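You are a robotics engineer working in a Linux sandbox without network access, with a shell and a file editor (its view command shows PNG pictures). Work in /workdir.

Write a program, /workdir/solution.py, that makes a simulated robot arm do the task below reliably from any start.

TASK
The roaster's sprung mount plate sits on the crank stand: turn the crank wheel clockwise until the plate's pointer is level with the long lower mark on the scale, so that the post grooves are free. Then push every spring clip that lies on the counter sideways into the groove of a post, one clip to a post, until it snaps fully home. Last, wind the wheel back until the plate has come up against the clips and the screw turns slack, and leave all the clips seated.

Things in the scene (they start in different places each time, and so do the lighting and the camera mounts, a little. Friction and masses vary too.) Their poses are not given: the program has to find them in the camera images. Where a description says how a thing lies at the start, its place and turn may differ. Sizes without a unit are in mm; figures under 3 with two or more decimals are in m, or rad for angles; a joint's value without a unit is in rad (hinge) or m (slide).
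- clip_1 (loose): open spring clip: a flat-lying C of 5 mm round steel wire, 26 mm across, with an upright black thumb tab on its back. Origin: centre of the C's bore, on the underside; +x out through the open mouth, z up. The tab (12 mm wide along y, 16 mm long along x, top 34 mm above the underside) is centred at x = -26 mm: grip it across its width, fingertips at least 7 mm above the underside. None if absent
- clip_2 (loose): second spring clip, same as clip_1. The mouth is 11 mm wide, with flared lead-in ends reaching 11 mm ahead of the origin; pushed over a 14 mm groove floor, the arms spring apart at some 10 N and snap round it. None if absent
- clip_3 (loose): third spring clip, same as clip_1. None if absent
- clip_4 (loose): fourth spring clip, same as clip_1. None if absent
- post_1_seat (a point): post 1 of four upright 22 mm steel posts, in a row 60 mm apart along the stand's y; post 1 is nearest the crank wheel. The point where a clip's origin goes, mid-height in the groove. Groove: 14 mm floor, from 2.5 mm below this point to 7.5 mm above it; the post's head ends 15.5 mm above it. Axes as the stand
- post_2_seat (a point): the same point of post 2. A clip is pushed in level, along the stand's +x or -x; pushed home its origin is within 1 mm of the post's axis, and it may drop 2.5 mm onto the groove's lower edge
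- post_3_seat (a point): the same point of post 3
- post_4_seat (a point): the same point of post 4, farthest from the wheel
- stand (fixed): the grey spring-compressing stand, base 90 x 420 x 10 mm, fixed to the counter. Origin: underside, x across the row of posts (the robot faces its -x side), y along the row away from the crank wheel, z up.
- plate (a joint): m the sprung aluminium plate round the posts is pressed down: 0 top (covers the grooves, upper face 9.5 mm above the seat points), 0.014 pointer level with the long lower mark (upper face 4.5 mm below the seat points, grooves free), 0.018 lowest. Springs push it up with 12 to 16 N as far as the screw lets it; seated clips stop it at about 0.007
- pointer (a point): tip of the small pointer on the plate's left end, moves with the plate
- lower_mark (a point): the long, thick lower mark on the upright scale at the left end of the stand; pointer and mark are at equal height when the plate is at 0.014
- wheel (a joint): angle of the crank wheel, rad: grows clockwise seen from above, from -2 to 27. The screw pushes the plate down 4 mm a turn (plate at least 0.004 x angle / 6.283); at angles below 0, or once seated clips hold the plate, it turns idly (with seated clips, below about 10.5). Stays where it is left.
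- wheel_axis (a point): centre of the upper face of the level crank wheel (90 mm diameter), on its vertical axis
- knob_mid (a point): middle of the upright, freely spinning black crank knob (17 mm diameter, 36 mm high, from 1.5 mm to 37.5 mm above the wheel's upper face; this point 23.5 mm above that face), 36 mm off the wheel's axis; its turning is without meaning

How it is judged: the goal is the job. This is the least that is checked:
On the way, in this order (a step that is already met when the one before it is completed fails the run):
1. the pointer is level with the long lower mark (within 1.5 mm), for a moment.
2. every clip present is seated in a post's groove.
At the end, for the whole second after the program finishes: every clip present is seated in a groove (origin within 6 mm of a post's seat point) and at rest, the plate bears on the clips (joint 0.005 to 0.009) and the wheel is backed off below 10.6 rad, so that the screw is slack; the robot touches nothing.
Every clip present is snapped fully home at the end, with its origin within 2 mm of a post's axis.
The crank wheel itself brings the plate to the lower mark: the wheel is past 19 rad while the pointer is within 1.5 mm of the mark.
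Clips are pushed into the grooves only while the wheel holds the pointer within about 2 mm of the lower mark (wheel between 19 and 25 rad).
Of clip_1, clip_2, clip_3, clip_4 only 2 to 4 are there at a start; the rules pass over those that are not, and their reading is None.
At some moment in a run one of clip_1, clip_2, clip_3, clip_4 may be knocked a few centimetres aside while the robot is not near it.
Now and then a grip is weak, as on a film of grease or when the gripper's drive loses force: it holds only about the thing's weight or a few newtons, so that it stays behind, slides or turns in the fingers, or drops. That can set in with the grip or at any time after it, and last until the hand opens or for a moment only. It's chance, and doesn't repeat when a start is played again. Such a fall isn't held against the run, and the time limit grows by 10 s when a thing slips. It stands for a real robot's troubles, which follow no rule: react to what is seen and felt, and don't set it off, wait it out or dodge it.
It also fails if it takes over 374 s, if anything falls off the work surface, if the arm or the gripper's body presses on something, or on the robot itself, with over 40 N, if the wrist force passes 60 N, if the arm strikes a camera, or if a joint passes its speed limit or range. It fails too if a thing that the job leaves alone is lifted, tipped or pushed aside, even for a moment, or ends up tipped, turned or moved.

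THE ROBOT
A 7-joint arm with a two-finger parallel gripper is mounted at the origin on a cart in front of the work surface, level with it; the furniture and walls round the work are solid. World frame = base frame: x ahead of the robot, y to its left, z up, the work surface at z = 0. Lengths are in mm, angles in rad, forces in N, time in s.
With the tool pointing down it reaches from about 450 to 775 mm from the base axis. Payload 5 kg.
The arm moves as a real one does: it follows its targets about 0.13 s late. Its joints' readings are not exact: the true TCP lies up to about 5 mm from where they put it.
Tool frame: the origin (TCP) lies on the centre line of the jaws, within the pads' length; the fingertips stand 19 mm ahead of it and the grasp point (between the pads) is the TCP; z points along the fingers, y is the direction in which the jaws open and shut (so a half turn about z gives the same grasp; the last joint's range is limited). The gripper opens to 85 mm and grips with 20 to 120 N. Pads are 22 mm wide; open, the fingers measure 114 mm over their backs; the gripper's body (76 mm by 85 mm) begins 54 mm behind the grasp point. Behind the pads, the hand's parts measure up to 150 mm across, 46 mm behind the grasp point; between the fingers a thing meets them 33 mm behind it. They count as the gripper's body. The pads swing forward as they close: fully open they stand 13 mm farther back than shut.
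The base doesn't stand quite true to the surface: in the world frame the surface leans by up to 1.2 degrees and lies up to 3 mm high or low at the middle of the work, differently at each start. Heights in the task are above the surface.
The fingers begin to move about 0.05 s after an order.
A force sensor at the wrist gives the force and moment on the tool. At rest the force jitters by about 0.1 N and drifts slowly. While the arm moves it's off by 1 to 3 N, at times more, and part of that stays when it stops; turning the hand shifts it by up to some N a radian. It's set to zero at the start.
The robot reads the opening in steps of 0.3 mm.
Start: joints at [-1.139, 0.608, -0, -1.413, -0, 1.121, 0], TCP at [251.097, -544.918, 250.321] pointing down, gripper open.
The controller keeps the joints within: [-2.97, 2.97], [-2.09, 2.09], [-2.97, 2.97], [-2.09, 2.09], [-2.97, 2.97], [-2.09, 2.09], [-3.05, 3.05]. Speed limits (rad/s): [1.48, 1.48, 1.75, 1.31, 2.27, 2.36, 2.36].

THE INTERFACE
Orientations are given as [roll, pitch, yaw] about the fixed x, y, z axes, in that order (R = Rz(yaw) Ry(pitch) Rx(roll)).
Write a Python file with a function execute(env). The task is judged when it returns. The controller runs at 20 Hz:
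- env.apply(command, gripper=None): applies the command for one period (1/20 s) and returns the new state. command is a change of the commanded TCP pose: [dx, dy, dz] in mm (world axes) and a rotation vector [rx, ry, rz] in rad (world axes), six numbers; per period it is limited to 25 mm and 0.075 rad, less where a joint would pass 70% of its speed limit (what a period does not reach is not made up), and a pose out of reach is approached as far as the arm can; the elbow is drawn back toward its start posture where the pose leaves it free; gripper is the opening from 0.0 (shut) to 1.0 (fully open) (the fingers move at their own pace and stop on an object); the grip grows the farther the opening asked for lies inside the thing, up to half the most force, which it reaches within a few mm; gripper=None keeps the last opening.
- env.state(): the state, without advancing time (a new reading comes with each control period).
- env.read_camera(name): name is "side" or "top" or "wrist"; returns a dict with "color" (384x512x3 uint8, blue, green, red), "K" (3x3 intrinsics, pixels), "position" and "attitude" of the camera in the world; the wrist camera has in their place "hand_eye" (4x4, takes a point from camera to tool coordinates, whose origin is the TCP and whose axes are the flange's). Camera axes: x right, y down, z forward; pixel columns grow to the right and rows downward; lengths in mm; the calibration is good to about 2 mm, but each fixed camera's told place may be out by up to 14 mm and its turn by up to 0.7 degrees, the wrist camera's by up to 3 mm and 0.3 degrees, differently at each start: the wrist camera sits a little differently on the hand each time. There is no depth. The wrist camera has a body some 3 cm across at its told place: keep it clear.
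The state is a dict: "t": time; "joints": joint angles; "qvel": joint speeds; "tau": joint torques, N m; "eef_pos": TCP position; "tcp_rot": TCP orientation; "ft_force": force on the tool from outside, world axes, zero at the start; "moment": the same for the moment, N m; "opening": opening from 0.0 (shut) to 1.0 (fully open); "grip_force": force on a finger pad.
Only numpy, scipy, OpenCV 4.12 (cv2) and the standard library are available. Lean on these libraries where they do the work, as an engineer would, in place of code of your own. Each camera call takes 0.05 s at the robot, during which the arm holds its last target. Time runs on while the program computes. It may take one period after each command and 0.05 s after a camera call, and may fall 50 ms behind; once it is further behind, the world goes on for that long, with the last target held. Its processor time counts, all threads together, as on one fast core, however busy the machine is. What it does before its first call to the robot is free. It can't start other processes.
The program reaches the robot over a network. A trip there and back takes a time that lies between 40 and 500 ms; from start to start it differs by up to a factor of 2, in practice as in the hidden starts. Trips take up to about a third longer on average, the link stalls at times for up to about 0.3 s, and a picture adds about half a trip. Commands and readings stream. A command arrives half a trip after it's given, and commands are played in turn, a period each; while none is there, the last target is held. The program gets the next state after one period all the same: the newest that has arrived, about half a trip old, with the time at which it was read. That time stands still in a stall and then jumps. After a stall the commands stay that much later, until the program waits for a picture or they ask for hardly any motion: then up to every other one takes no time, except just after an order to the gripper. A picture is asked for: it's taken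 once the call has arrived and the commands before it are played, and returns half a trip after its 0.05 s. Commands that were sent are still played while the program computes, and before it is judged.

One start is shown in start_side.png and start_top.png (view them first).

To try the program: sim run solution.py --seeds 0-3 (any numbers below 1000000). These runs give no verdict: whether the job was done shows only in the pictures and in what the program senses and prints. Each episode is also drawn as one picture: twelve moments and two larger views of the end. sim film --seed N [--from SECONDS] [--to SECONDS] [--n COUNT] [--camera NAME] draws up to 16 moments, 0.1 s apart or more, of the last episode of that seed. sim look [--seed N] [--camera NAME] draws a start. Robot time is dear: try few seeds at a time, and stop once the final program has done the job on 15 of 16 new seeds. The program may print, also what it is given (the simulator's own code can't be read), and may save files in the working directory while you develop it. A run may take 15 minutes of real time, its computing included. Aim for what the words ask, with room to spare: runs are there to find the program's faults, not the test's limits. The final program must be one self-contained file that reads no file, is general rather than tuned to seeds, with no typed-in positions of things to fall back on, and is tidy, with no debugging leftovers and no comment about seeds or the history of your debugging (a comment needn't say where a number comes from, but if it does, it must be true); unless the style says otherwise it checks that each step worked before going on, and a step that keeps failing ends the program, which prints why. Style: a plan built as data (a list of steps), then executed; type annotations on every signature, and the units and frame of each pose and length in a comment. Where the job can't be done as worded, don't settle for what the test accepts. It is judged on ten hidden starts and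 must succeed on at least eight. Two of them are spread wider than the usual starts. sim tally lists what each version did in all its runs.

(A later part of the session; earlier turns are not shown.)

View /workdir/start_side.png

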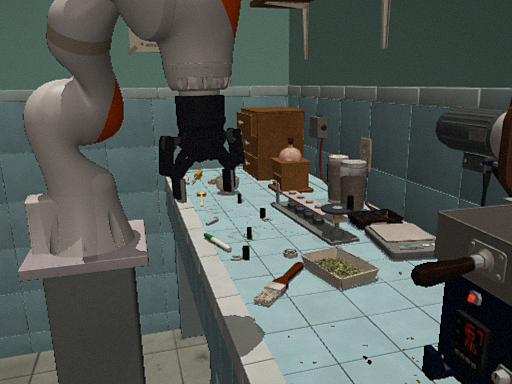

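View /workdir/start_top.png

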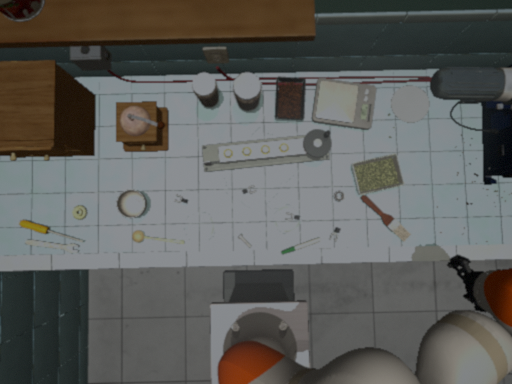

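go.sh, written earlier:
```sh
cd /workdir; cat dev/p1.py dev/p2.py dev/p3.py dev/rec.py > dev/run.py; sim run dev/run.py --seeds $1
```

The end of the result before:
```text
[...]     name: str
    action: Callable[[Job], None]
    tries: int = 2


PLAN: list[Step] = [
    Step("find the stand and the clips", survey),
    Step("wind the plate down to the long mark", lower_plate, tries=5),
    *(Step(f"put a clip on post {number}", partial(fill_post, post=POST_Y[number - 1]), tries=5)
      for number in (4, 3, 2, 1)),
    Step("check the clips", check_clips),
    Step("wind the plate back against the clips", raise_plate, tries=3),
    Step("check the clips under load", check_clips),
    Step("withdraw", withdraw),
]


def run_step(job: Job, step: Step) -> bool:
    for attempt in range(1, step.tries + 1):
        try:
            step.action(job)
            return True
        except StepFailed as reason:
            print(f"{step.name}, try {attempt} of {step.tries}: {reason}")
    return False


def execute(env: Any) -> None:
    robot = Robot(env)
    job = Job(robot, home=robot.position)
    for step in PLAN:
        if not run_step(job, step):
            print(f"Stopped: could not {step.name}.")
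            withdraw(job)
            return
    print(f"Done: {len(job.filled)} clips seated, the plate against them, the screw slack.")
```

```bash
cd /workdir; cat dev/go.sh; wc dev/p*.py; cat dev/p1.py
```

```bash
cd /workdir; cat dev/p2.py
```

```bash
cd /workdir; cat dev/p3.py
```

```text
cd /workdir; cat dev/p1.py dev/p2.py dev/p3.py dev/rec.py > dev/run.py; sim run dev/run.py --seeds $1
  535  3436 26157 dev/p1.py
  116   633  5196 dev/p2.py
  656  3907 30130 dev/p3.py
   13    30   839 dev/plot.py
 1320  8006 62322 total
"""Wind the sprung plate down, snap the spring clips onto the posts, wind the plate back.

Units: mm, rad, N, s; pixels where said. A Pose is a 4x4 matrix that takes points from a
body's frame to the world (robot base) frame, unless its comment names other frames.

Frames of the things:
  stand: origin on the axis of post 1 at seat height, x across the row, y along it, z up
  clip:  origin at the centre of the bore on the underside, x out of the mouth, z up
  tool:  origin at the TCP, z along the fingers, y along the jaws, x toward the camera
"""
from __future__ import annotations

from contextlib import contextmanager
from dataclasses import dataclass, field, replace
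from functools import cached_property, partial
from itertools import product
from typing import Any, Callable, Iterator, Sequence

import cv2
import numpy as np
from scipy.ndimage import map_coordinates
from scipy.optimize import least_squares
from scipy.signal import find_peaks
from scipy.spatial.transform import Rotation

Array = np.ndarray
Pose = np.ndarray
X, Y, Z = np.eye(3)

# Stand (mm, stand frame).
POST_Y = (0.0, 60.0, 120.0, 180.0)
POST_RADIUS = 11.0
HEAD_Z = 15.5                 # top of a post
RING_RADIUS = 14.0            # brass ring on the plate round each post
PLATE_TOP_Z = 9.5             # upper face of the plate at zero travel
MARK_TRAVEL = 14.0            # plate travel with the pointer level with the long mark
SEAT_HEIGHT = 52.0            # seats above the counter, roughly
WHEEL = np.array([0.0, -106.0, 35.0])   # centre of the wheel's upper face
HUB_RADIUS, HUB_RISE = 13.5, 2.0        # pale boss on that face
KNOB_ARM, KNOB_RADIUS = 36.0, 8.5
KNOB_SPAN = (1.5, 37.5)       # above the wheel's face
LEAD = 4.0 / (2 * np.pi)      # plate travel per wheel angle, mm/rad
SCALE_X = -25.0               # plane of the scale's face and of the pointer's front edge
POINTER_Y = (213.0, 232.0)    # stretch of the pointer between plate and scale
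MARK_Y = (240.0, 251.0)       # stretch of the long mark that no short mark reaches
MARK_Z = -8.5
PLATE_EDGE_Y = (192.0, 207.0)   # stretch of the plate's side next to the pointer
POINTER_RISE = 0.8            # pointer's lower edge over the mark's when the two are level
PLATE_EDGE_DROP = 2.4         # plate's lower edge under the pointer's
STAND_BLOCKS = [              # obstacles as x from, x to, y from, y to, top
    (-45, 45, -150, 270, -42),    # base
    (-25, 25, -110, 212, -4),     # lowered plate
    (-11, 11, -11, 191, HEAD_Z),  # posts
    (-26, -21, 212, 262, 42),     # pointer and scale
]

# Clip (mm, clip frame).
WIRE_RADIUS = 2.5
WIRE = np.array([[-10.3, 0.0], [-10.3, 9.0], [0.1, 10.4], [5.7, 8.0], [8.7, 10.1]])  # one arm
WIRE_PATH = np.insert(np.vstack([WIRE[::-1] * [1, -1], WIRE[1:]]), 2, WIRE_RADIUS, axis=1)  # tip to tip
TAB_LOW = np.array([-33.65, -5.75, 0.7])   # corners of the tab's silhouette, less its bevel
TAB_HIGH = np.array([-18.35, 5.75, 33.6])
TAB_CORNERS = np.array(np.meshgrid(*zip(TAB_LOW, TAB_HIGH))).reshape(3, -1).T
TAB_X = -26.0
TAB_MIDDLE = np.array([TAB_X, 0.0, 17.0])
# Directions that point up when a tipped clip rests on its back (flat, or propped on the stand's
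# base), on its nose or on either side.
TIPPED_UPS = np.array([[1.0, 0.0, 0.0], [0.95, 0.0, -0.3], [-0.73, 0.0, -0.68],
                       [0.15, 0.99, 0.0], [0.15, -0.99, 0.0]])

# Gripper (mm, tool frame).
STROKE = 85.0
PAD_HALF_WIDTH = 11.0
TIP_SHUT = 19.0               # fingertips ahead of the TCP
PAD_EDGE_Z = 4.0              # tip edge of the open pads as the wrist camera sees it
CAMERA_BODY = np.array([68.0, -17.0, -123.0])
WRIST = np.array([0.0, 0.0, -280.0])          # the arm's wrist centre
SHOULDER = np.array([0.0, 0.0, 360.0])        # mm, world frame


class StepFailed(Exception):
    """A step did not do what it should; the message says why."""


# ---------------------------------------------------------------------------- geometry

def make_pose(position: Sequence[float], angles: Sequence[float] = (0.0, 0.0, 0.0)) -> Pose:
    """Pose from a position (mm) and roll, pitch, yaw (rad)."""
    pose = np.eye(4)
    pose[:3, :3] = Rotation.from_euler("xyz", angles).as_matrix()
    pose[:3, 3] = position
    return pose


def carry(pose: Pose, points: Array | Sequence[float]) -> Array:
    """Points (mm) taken from the pose's body frame to its parent frame."""
    return np.asarray(points, float) @ pose[:3, :3].T + pose[:3, 3]


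def local(pose: Pose, points: Array | Sequence[float]) -> Array:
    """Points (mm) taken from the pose's parent frame to its body frame."""
    return (np.asarray(points, float) - pose[:3, 3]) @ pose[:3, :3]


def yaw_of(pose: Pose) -> float:
    return float(np.arctan2(pose[1, 0], pose[0, 0]))


def heading(angle: float | Array) -> Array:
    """Level unit vector(s) at an angle (rad) from x."""
    return np.stack([np.cos(angle), np.sin(angle), np.zeros_like(angle)], axis=-1)


def bearing(point: Array) -> float:
    """Angle (rad) of a point about the z axis of its frame."""
    return float(np.arctan2(point[1], point[0]))


def wrap(angle: float) -> float:
    return (angle + np.pi) % (2 * np.pi) - np.pi


def unit(vectors: Array) -> Array:
    return vectors / np.maximum(np.linalg.norm(vectors, axis=-1, keepdims=True), 1e-9)


def level_distance(a: Array, b: Array) -> float:
    """Distance (mm) between two points, seen from above."""
    return float(np.linalg.norm(a[:2] - b[:2]))


# ---------------------------------------------------------------------------- pictures

@dataclass
class View:
    """One picture, and maps of it in which the thing sought is about 1 above its surroundings."""
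    image: Array    # BGR
    K: Array        # pixels
    pose: Pose      # camera to world

    @cached_property
    def grey(self) -> Array:
        return cv2.GaussianBlur(self.image.mean(axis=2, dtype=np.float32), (0, 0), 0.6)

    @cached_property
    def warm(self) -> Array:
        """Red against blue: shadows cancel; steel is warmer than the counter, brass far warmer."""
        blue, _, red = cv2.split(cv2.GaussianBlur(self.image.astype(np.float32), (0, 0), 0.7))
        return 10 * (red - blue) / (red + blue + 10)

    @cached_property
    def pale(self) -> Array:
        return 2 * np.log(self.grey + 5)

    @cached_property
    def dark(self) -> Array:
        return -self.pale

    def project(self, points: Array) -> Array:
        """Pixels of world points (mm)."""
        rays = local(self.pose, points) @ self.K.T
        return rays[..., :2] / rays[..., 2:]

    def sample(self, layer: Array, points: Array) -> Array:
        """A map's values at world points (mm)."""
        return read_pixels(layer, self.project(points))


def read_pixels(layer: Array, pixels: Array) -> Array:
    return map_coordinates(layer, [pixels[..., 1], pixels[..., 0]], order=1, mode="nearest")


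def level_grid(centre: Array, half_x: float, half_y: float, step: float) -> Array:
    """World points (mm) of a level grid: rows along x, columns along y."""
    x, y = np.meshgrid(np.arange(-half_x, half_x + step / 2, step),
                       np.arange(-half_y, half_y + step / 2, step), indexing="ij")
    return centre + np.dstack([x, y, np.zeros_like(x)])


def shifted(grid_map: Array, offset: Array) -> Array:
    """The map whose value at a cell is the given map's at that cell plus an offset (cells)."""
    shift = np.array([[1, 0, -offset[1]], [0, 1, -offset[0]]])
    return cv2.warpAffine(grid_map, shift, grid_map.shape[::-1])


def annulus_mean(grid_map: Array, inner: float, outer: float, step: float) -> Array:
    """Mean of a grid map between two radii (mm) round each cell."""
    cells = int(outer / step) + 1
    radius = step * np.hypot(*np.mgrid[-cells:cells + 1, -cells:cells + 1])
    kernel = ((radius >= inner) & (radius < outer)).astype(np.float32)
    return cv2.filter2D(grid_map, -1, kernel / kernel.sum())


# ---------------------------------------------------------------------------- outline fitting

@dataclass
class Edge:
    """Samples along a thing's outline (mm, its own frame), and the map they show in."""
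    points: Array
    along: Array
    outward: Array
    layer: str

    def only(self, keep: Array) -> Edge:
        return Edge(self.points[keep], self.along[keep], self.outward[keep], self.layer)


Shape = Callable[[Array], list[Edge]]   # camera position (mm, thing's frame) -> visible outline


def line_edge(start: Array, end: Array, outward: Array, layer: str) -> Edge:
    count = max(2, int(np.linalg.norm(end - start)))
    return Edge(np.linspace(start, end, count), np.tile(unit(end - start), (count, 1)),
                np.tile(outward, (count, 1)), layer)


def circle_edge(centre: Array, radius: float, layer: str) -> Edge:
    outward = heading(np.linspace(0, 2 * np.pi, 56, endpoint=False))
    return Edge(centre + radius * outward, np.cross(Z, outward), outward, layer)


def pad_shape(eye: Array) -> list[Edge]:
    """Tip and rear edges of the open jaws' black inner faces (tool frame)."""
    edges = []
    for y in (-STROKE / 2, STROKE / 2):
        tip = np.array([0.0, y, PAD_EDGE_Z])
        rear = tip - PAD_HALF_WIDTH * X
        edges += [line_edge(tip - 7 * X, tip + 8 * X, Z, "dark"),
                  line_edge(rear - 5 * Z, rear - 22 * Z, -X, "dark")]
    return edges


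def ring_shape(posts: Sequence[float], plate_z: float, eye: Array) -> list[Edge]:
    """Outer edges of the brass rings at these y, where no post hides them (stand frame)."""
    edges = []
    for y in posts:
        ring = circle_edge(np.array([0.0, y, plate_z]), RING_RADIUS, "warm")
        sight = (eye - ring.points) / (eye[2] - plate_z)
        path = ring.points + np.linspace(0, HEAD_Z - plate_z, 6)[:, None, None] * sight
        clearance = np.hypot(path[..., 0], path[..., 1] - y).min(axis=0)
        edges.append(ring.only(clearance > POST_RADIUS + 1.5))
    return edges


def hub_shape(eye: Array) -> list[Edge]:
    """Rim of the wheel's boss (origin at the centre of the wheel's face)."""
    return [circle_edge(HUB_RISE * Z, HUB_RADIUS, "pale")]


def wire_shape(eye: Array) -> list[Edge]:
    """Both flanks of the clip's wire, where the tab does not hide them (clip frame)."""
    edges = []
    for side in (1, -1):
        joints = np.column_stack([WIRE * [1, side], np.full(len(WIRE), WIRE_RADIUS)])
        for start, end in zip(joints, joints[1:]):
            along = unit(end - start)
            flank = unit(np.cross(along, eye - start))
            for outward in (flank, -flank):
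                edges.append(line_edge(start + WIRE_RADIUS * outward, end + WIRE_RADIUS * outward,
                                       outward, "warm"))
        for angle in np.linspace(-1.2, 1.2, 4):
            outward = np.cos(angle) * along + np.sin(angle) * flank
            tip, tangent = end + WIRE_RADIUS * outward, 0.3 * np.cross(outward, unit(eye - end))
            edges.append(line_edge(tip - tangent, tip + tangent, outward, "warm"))
    wire = Edge(*(np.vstack([getattr(edge, name) for edge in edges])
                  for name in ("points", "along", "outward")), "warm")
    path = wire.points + np.linspace(0, 36, 10)[:, None, None] * unit(eye - wire.points)
    hidden = np.all((path > TAB_LOW - 1.5) & (path < TAB_HIGH + 1.5), axis=2).any(axis=0)
    x, y = wire.points[:, 0], np.abs(wire.points[:, 1])
    joined = (x < -6.8) & (y > 6) & (y < 10) & (x > -10.8) | (x < -10.8) & (y < 6.5)
    return [wire.only(~hidden & ~joined)]


def tab_shape(eye: Array) -> list[Edge]:
    """Silhouette of the clip's black tab (clip frame)."""
    centre, half = (TAB_LOW + TAB_HIGH) / 2, (TAB_HIGH - TAB_LOW) / 2
    edges = []
    for along, first, second in ((X, Y, Z), (Y, Z, X), (Z, X, Y)):
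        for a in (first, -first):
            for b in (second, -second):
                middle = centre + (a + b) * half
                if (a @ (eye - middle) > 0) != (b @ (eye - middle) > 0):
                    reach = along * (half - 1.5)
                    edges.append(line_edge(middle - reach, middle + reach, a + b, "dark"))
    return edges


def clip_shape(eye: Array) -> list[Edge]:
    return wire_shape(eye) + tab_shape(eye)


def match_edge(view: View, edge: Edge, pose: Pose, reach: float) -> tuple[Array, Array, Array]:
    """Search across an edge, up to `reach` pixels either way, for the drop in its map.

    Returns per sample the pixel found, the outward pixel normal, and whether there was a drop.
    """
    pixels = view.project(carry(pose, edge.points))
    normals = unit(view.project(carry(pose, edge.points + 0.1 * edge.along)) - pixels)[:, ::-1] * [1, -1]
    outward = view.project(carry(pose, edge.points + 0.1 * edge.outward)) - pixels
    normals *= np.sign(np.sum(normals * outward, axis=1, keepdims=True))
    offsets = np.arange(-reach - 1, reach + 1.01, 0.25)
    probes = pixels[:, None] + offsets[:, None] * normals[:, None]
    profile = read_pixels(getattr(view, edge.layer), probes)
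    drop = profile[:, :-8] - profile[:, 8:]
    if edge.layer != "warm":    # the brightness maps are not linear, which would shift the edge
        profile = read_pixels(view.grey, probes)
    slope = np.abs(profile[:, :-8] - profile[:, 8:])
    slope *= np.abs(np.arange(drop.shape[1]) - drop.argmax(axis=1)[:, None]) <= 6
    weight = np.maximum(slope - 0.7 * slope.max(axis=1, keepdims=True), 0) + 1e-9
    found = pixels + (weight @ offsets[4:-4] / weight.sum(axis=1))[:, None] * normals
    inside = np.all((pixels > 3) & (pixels < np.array(view.image.shape[1::-1]) - 4), axis=1)
    return found, normals, np.where(inside, drop.max(axis=1) > 0.15, np.nan)


def fit_pose(views: Sequence[View], shape: Shape, pose: Pose, leeway: Sequence[float],
             reaches: Sequence[float] = (6, 4, 2, 2)) -> tuple[Pose, float]:
    """Move a shape from a first guess onto its edges in the views.

    `leeway` is the guess's likely error: x, y, z (mm) and roll, pitch, yaw (rad) in the thing's
    own frame, 0 for a value that is known; the fit stays within three times that.
    `reaches` are the rounds' search widths
    (pixels). Returns the pose and the share of the outline that lies within a pixel of an edge.
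    """
    spread = np.asarray(leeway, float)

    def moved(change: Array) -> Pose:
        return pose @ make_pose((change * spread)[:3], (change * spread)[3:])

    def misfit(change: Array) -> Array:
        guess = moved(change)
        return np.concatenate([np.sum((view.project(carry(guess, points)) - found) * normals, axis=1)
                               for view, points, found, normals in matches] + [0.5 * change])

    change, share = np.zeros(6), 0.0
    for reach in reaches:
        matches, expected, guess = [], 0, moved(change)
        for view in views:
            parts = []
            for edge in shape(local(guess, view.pose[:3, 3])):
                found, normals, seen = match_edge(view, edge, guess, reach)
                parts.append(np.hstack([edge.points, found, normals])[seen == 1])
                expected += np.isfinite(seen).sum()
            matches.append((view, *np.split(np.vstack(parts), [3, 5], axis=1)))
        result = least_squares(misfit, change, loss="cauchy", f_scale=reach / 4, bounds=(-3, 3), max_nfev=20)
        change = result.x
        share = float(np.sum(np.abs(result.fun[:-6]) < 1) / max(expected, 20))
    return moved(change), share


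# ---------------------------------------------------------------------------- finding things

def search_stand(view: View, centre: Array, half_x: float, half_y: float) -> Pose:
    """Rough stand pose: the best row of four brass rings in line with a pale-hubbed wheel."""
    step = 2.0
    grid = level_grid(np.array([*centre[:2], SEAT_HEIGHT + PLATE_TOP_Z]), half_x, half_y, step)
    warm = np.clip(view.sample(view.warm, grid), -0.5, 2.5)
    ring = annulus_mean(warm, 10, 15, step) - np.maximum(annulus_mean(warm, 0, 7, step),
                                                         annulus_mean(warm, 18, 24, step))
    pale = view.sample(view.pale, grid + (WHEEL[2] - PLATE_TOP_Z) * Z)
    wheel = np.clip(annulus_mean(pale, 0, 10, step) - annulus_mean(pale, 18, 40, step), 0, 1)
    best_score, best = 2.0, None
    for yaw in np.radians(np.arange(-90.0, 90.0, 1.5)):
        row = heading(yaw + np.pi / 2) / step
        score = sum(shifted(ring, y * row) for y in POST_Y) + 1.5 * shifted(wheel, WHEEL[1] * row)
        cell = np.unravel_index(score.argmax(), score.shape)
        if score[cell] > best_score:
            best_score, best = score[cell], make_pose(grid[cell] - PLATE_TOP_Z * Z, (0, 0, yaw))
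    if best is None:
        raise StepFailed("the stand is not to be seen")
    return best


def on_stand(stand: Pose, point: Array, margin: float) -> bool:
    """Whether a world point lies over the stand's base, widened by a margin (mm)."""
    x, y, _ = local(stand, point)
    return bool(abs(x) < 45 + margin and -150 - margin < y < 270 + margin)


def search_tabs(view: View, stand: Pose, radius: int = 16) -> list[Array]:
    """Possible tabs (world, mm) in a top picture: spots darker than all of a circle (mm) round them."""
    grid = level_grid(np.array([580.0, 0.0, 20.0]), 260, 560, 2.0)
    grey = view.sample(view.grey, grid)
    collar = cv2.circle(np.zeros((radius + 1,) * 2, np.uint8), (radius // 2,) * 2, radius // 2, 1)
    shade = grey / np.maximum(cv2.erode(grey, collar), 1)
    spots = ((shade == cv2.erode(shade, np.ones((15, 15)))) & (shade < 0.77)
             & (grey < 0.67 * cv2.medianBlur(grey.astype(np.uint8), 61))
             & (view.sample(view.warm, grid) < 1.0))
    return [point for point in grid[spots]
            if 380 < np.hypot(*point[:2]) < 790 and not on_stand(stand, point, 8)]


def search_clips(view: View, centre: Array, half: float) -> list[Pose]:
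    """Rough poses of upright clips within `half` mm of a world point at the clips' underside."""
    grid = level_grid(centre, half + 30, half + 30, 1.0)
    pale = view.sample(view.pale, grid + TAB_HIGH[2] * Z)
    tab = np.clip(annulus_mean(pale, 14, 22, 1.0) - annulus_mean(pale, 0, 5, 1.0), 0, 1)
    warm = view.sample(view.warm, grid + WIRE_RADIUS * Z)
    warm = np.clip(warm - np.median(warm), -0.3, 1.0)
    scores, yaws = [], np.radians(np.arange(0.0, 360.0, 7.5))
    for yaw in yaws:
        cells = 20 + carry(make_pose(np.zeros(3), (0, 0, yaw)), WIRE_PATH)[:, :2]
        wire, wide = (cv2.polylines(np.zeros((41, 41), np.float32), [np.int32(16 * cells[:, ::-1])],
                                    False, 1.0, width, shift=4) for width in (3, 11))
        border = wide - cv2.dilate(wire, np.ones((3, 3)))
        contrast = cv2.filter2D(warm, -1, wire / wire.sum() - border / border.sum())
        scores.append(contrast * shifted(tab, TAB_X * heading(yaw)))
    score, which = np.max(scores, axis=0), np.argmax(scores, axis=0)
    peaks = (score == cv2.dilate(score, np.ones((25, 25)))) & (score > 0.15)
    order = np.argsort(-score[peaks])[:5]
    return [make_pose(point, (0, 0, yaws[index]))
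            for point, index in zip(grid[peaks][order], which[peaks][order])]


def tab_of(clip: Pose) -> Array:
    """World point (mm) of the middle of a clip's tab."""
    return carry(clip, TAB_MIDDLE)


def lowest_point(clip: Pose) -> float:
    """World height (mm) of a clip's lowest point."""
    return float(min(carry(clip, TAB_CORNERS)[:, 2].min(), carry(clip, WIRE_PATH)[:, 2].min() - WIRE_RADIUS))


def likeness(view: View, black: Array, steel: Array, clip: Pose) -> float:
    """How well (up to 1) a clip at a pose explains a picture's masks of black and of steel."""
    tab_pixels, wire_pixels = (view.project(carry(clip, points)) for points in (TAB_CORNERS, WIRE_PATH))
    pixels = np.vstack([tab_pixels, wire_pixels])
    low, high = pixels.min(axis=0).astype(int) - 10, pixels.max(axis=0).astype(int) + 11
    if np.any(low < -8) or np.any(high > np.array(black.shape[::-1]) + 8):
        return 0.0
    low = np.maximum(low, 0)
    black, steel = (mask[low[1]:high[1], low[0]:high[0]] for mask in (black, steel))
    width = round(2 * WIRE_RADIUS * view.K[0, 0] / local(view.pose, clip[:3, 3])[2]) - 1
    tab = cv2.fillConvexPoly(np.zeros(black.shape, np.uint8),
                             cv2.convexHull(np.int32(16 * (tab_pixels - low))), 1, shift=4)
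    wire = cv2.polylines(np.zeros_like(tab), [np.int32(16 * (wire_pixels - low))], False, 1, width, shift=4)
    near = cv2.dilate(tab | wire, np.ones((13, 13))) > 0
    if clip[2, 3] > tab_of(clip)[2] + 10:
        tab[wire > 0] = 0
    tab, wire = tab > 0, (wire > 0) & (tab == 0)
    tab_match = (tab & black).sum() / (tab | black & near).sum()
    wire_match = (wire & steel).sum() / max(wire.sum(), 1) - 0.5 * steel[near & ~wire & ~tab].mean()
    return float(np.sqrt(tab_match * max(wire_match, 0)))


def search_tipped_clip(view: View, centre: Array, half: float, stand: Pose) -> Pose | None:
    """Pose of a tipped clip within `half` mm of a world point on the counter, if there is one.

    Every dark patch that could be a lying tab is tried in each way that a clip can rest.
    """
    grid = level_grid(centre + 12 * Z, half, half, 1.0)
    grey = view.sample(view.grey, grid)
    around = cv2.morphologyEx(grey, cv2.MORPH_CLOSE, np.ones((27, 27)))
    patches: list[tuple[Array, float]] = []      # world point (mm), grey level that bounds the black
    for ratio in (0.3, 0.45, 0.6):
        mask = cv2.morphologyEx((grey < ratio * around).astype(np.uint8), cv2.MORPH_OPEN, np.ones((7, 7)))
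        for contour in cv2.findContours(mask, cv2.RETR_EXTERNAL, cv2.CHAIN_APPROX_NONE)[0]:
            (column, row), sides, _ = cv2.minAreaRect(contour)
            cell = round(row), round(column)
            if (10 < max(sides) < 48 and min(sides) < 28 and not on_stand(stand, grid[cell], 4)
                    and all(level_distance(grid[cell], other) > 4 for other, _ in patches)):
                patches.append((grid[cell], grey[cell] + min(0.3 * (around[cell] - grey[cell]), 22)))

    counter = np.percentile(view.sample(view.warm, grid), 30)
    best_score, best = 0.62, None
    for middle, level in sorted(patches, key=lambda patch: level_distance(patch[0], centre))[:6]:
        score = partial(likeness, view, view.grey < level, (view.grey > level) & (view.warm > counter + 0.4))
        guesses = []
        for up, along in product(TIPPED_UPS, heading(np.radians(np.arange(0.0, 360.0, 15.0)))):
            lying = np.eye(4)
            lying[:3, :3] = Rotation.align_vectors([Z, along], [up, Z], weights=[np.inf, 1])[0].as_matrix()
            offset = (middle - tab_of(lying)) * [1, 1, 0] + (centre[2] - lowest_point(lying)) * Z
            guesses += [make_pose(offset - shift * along) @ lying for shift in (0, 4, 8)]
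        for guess in sorted(guesses, key=score)[-4:]:
            clip, _ = fit_pose([view], clip_shape, guess, (1.5, 1.5, 1.5, 0.07, 0.07, 0.07), (4, 3, 2))
            if score(clip) > best_score:
                best_score, best = score(clip), clip
                D('  tipped', middle, best_score, clip[2, :3], lowest_point(clip) - centre[2])
    return best


def search_knob(view: View, wheel: Pose) -> float:
    """Direction (rad, world) from the wheel's axis to the knob, by its dark silhouette."""
    rim = KNOB_RADIUS * heading(np.linspace(0, 2 * np.pi, 24, endpoint=False))
    corners = np.vstack([rim + height * Z for height in KNOB_SPAN])
    angles, scores = np.radians(np.arange(0.0, 360.0, 1.0)), []
    for angle in angles:
        pixels = view.project(wheel[:3, 3] + KNOB_ARM * heading(angle) + corners)
        hull = cv2.convexHull(pixels.astype(np.float32))[:, 0]
        outward = 2 * unit(hull - hull.mean(axis=0))
        rise = read_pixels(view.pale, hull + outward) - read_pixels(view.pale, hull - outward)
        scores.append(np.minimum(rise, 0.4).mean() + 0.3 * np.minimum(rise, 2).mean())
    D('  knob', max(scores), float(np.roll(scores, 180 - np.argmax(scores))[np.r_[0:160, 200:360]].max()))
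    if max(scores) < 0.4:
        raise StepFailed("the crank knob is not to be seen")
    return float(angles[np.argmax(scores)])


def tab_shortfall(view: View, seat: Pose) -> float:
    """How far (mm) the foot of a held clip's tab is short of its place at a post's seat."""
    short = np.arange(-4.0, 20.0, 0.25)
    foot = carry(seat, np.array([TAB_HIGH[0], 0, 2 * WIRE_RADIUS]) - short[:, None] * X)
    grey = view.sample(view.grey, foot)
    return float(short[np.argmax(grey < (np.median(grey[:8]) + grey.min()) / 2 * 0.8)])


def read_scale(view: View, stand: Pose, expected: float) -> float:
    """Plate travel (mm), from the pointer's height over the long mark.

    In frontal light the pointer is as dark as the shadow behind it, but then the plate's lower
    edge shows, so both count. Shadows also draw level edges: the `expected` travel (mm) breaks
    near ties.
    """
    def darker_above(span: tuple[float, float], heights: Array) -> Array:
        """Contrast of a level edge at these heights (mm, stand frame) along a stretch of y."""
        z, y = np.meshgrid(heights, np.arange(*span, 0.5), indexing="ij")
        strip = np.dstack([np.full_like(y, SCALE_X), y, z])
        below, above = (np.median(view.sample(view.grey, carry(stand, strip + rise * Z)), axis=1)
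                        for rise in (-1, 1))
        return (below - above) / (below + above + 10)

    def best(values: Array, contrast: Array, likely: float) -> float:
        peaks, _ = find_peaks(contrast, height=0.07)
        if not len(peaks):
            raise StepFailed("the pointer or the mark is not to be seen")
        favour = np.where(np.abs(values[peaks] - likely) < 2, 1.35, 1)
        return float(values[peaks[np.argmax(favour * contrast[peaks])]])

    heights = MARK_Z + np.arange(-10, 10, 0.1)
    level = best(heights, darker_above(MARK_Y, heights), MARK_Z) + POINTER_RISE
    travels = np.arange(-2, 20, 0.1)
    heights = level + MARK_TRAVEL - travels
    contrast = (np.maximum(darker_above(POINTER_Y, heights), 0)
                + 0.6 * np.maximum(-darker_above(PLATE_EDGE_Y, heights - PLATE_EDGE_DROP), 0))
    return best(travels, contrast, expected)
```

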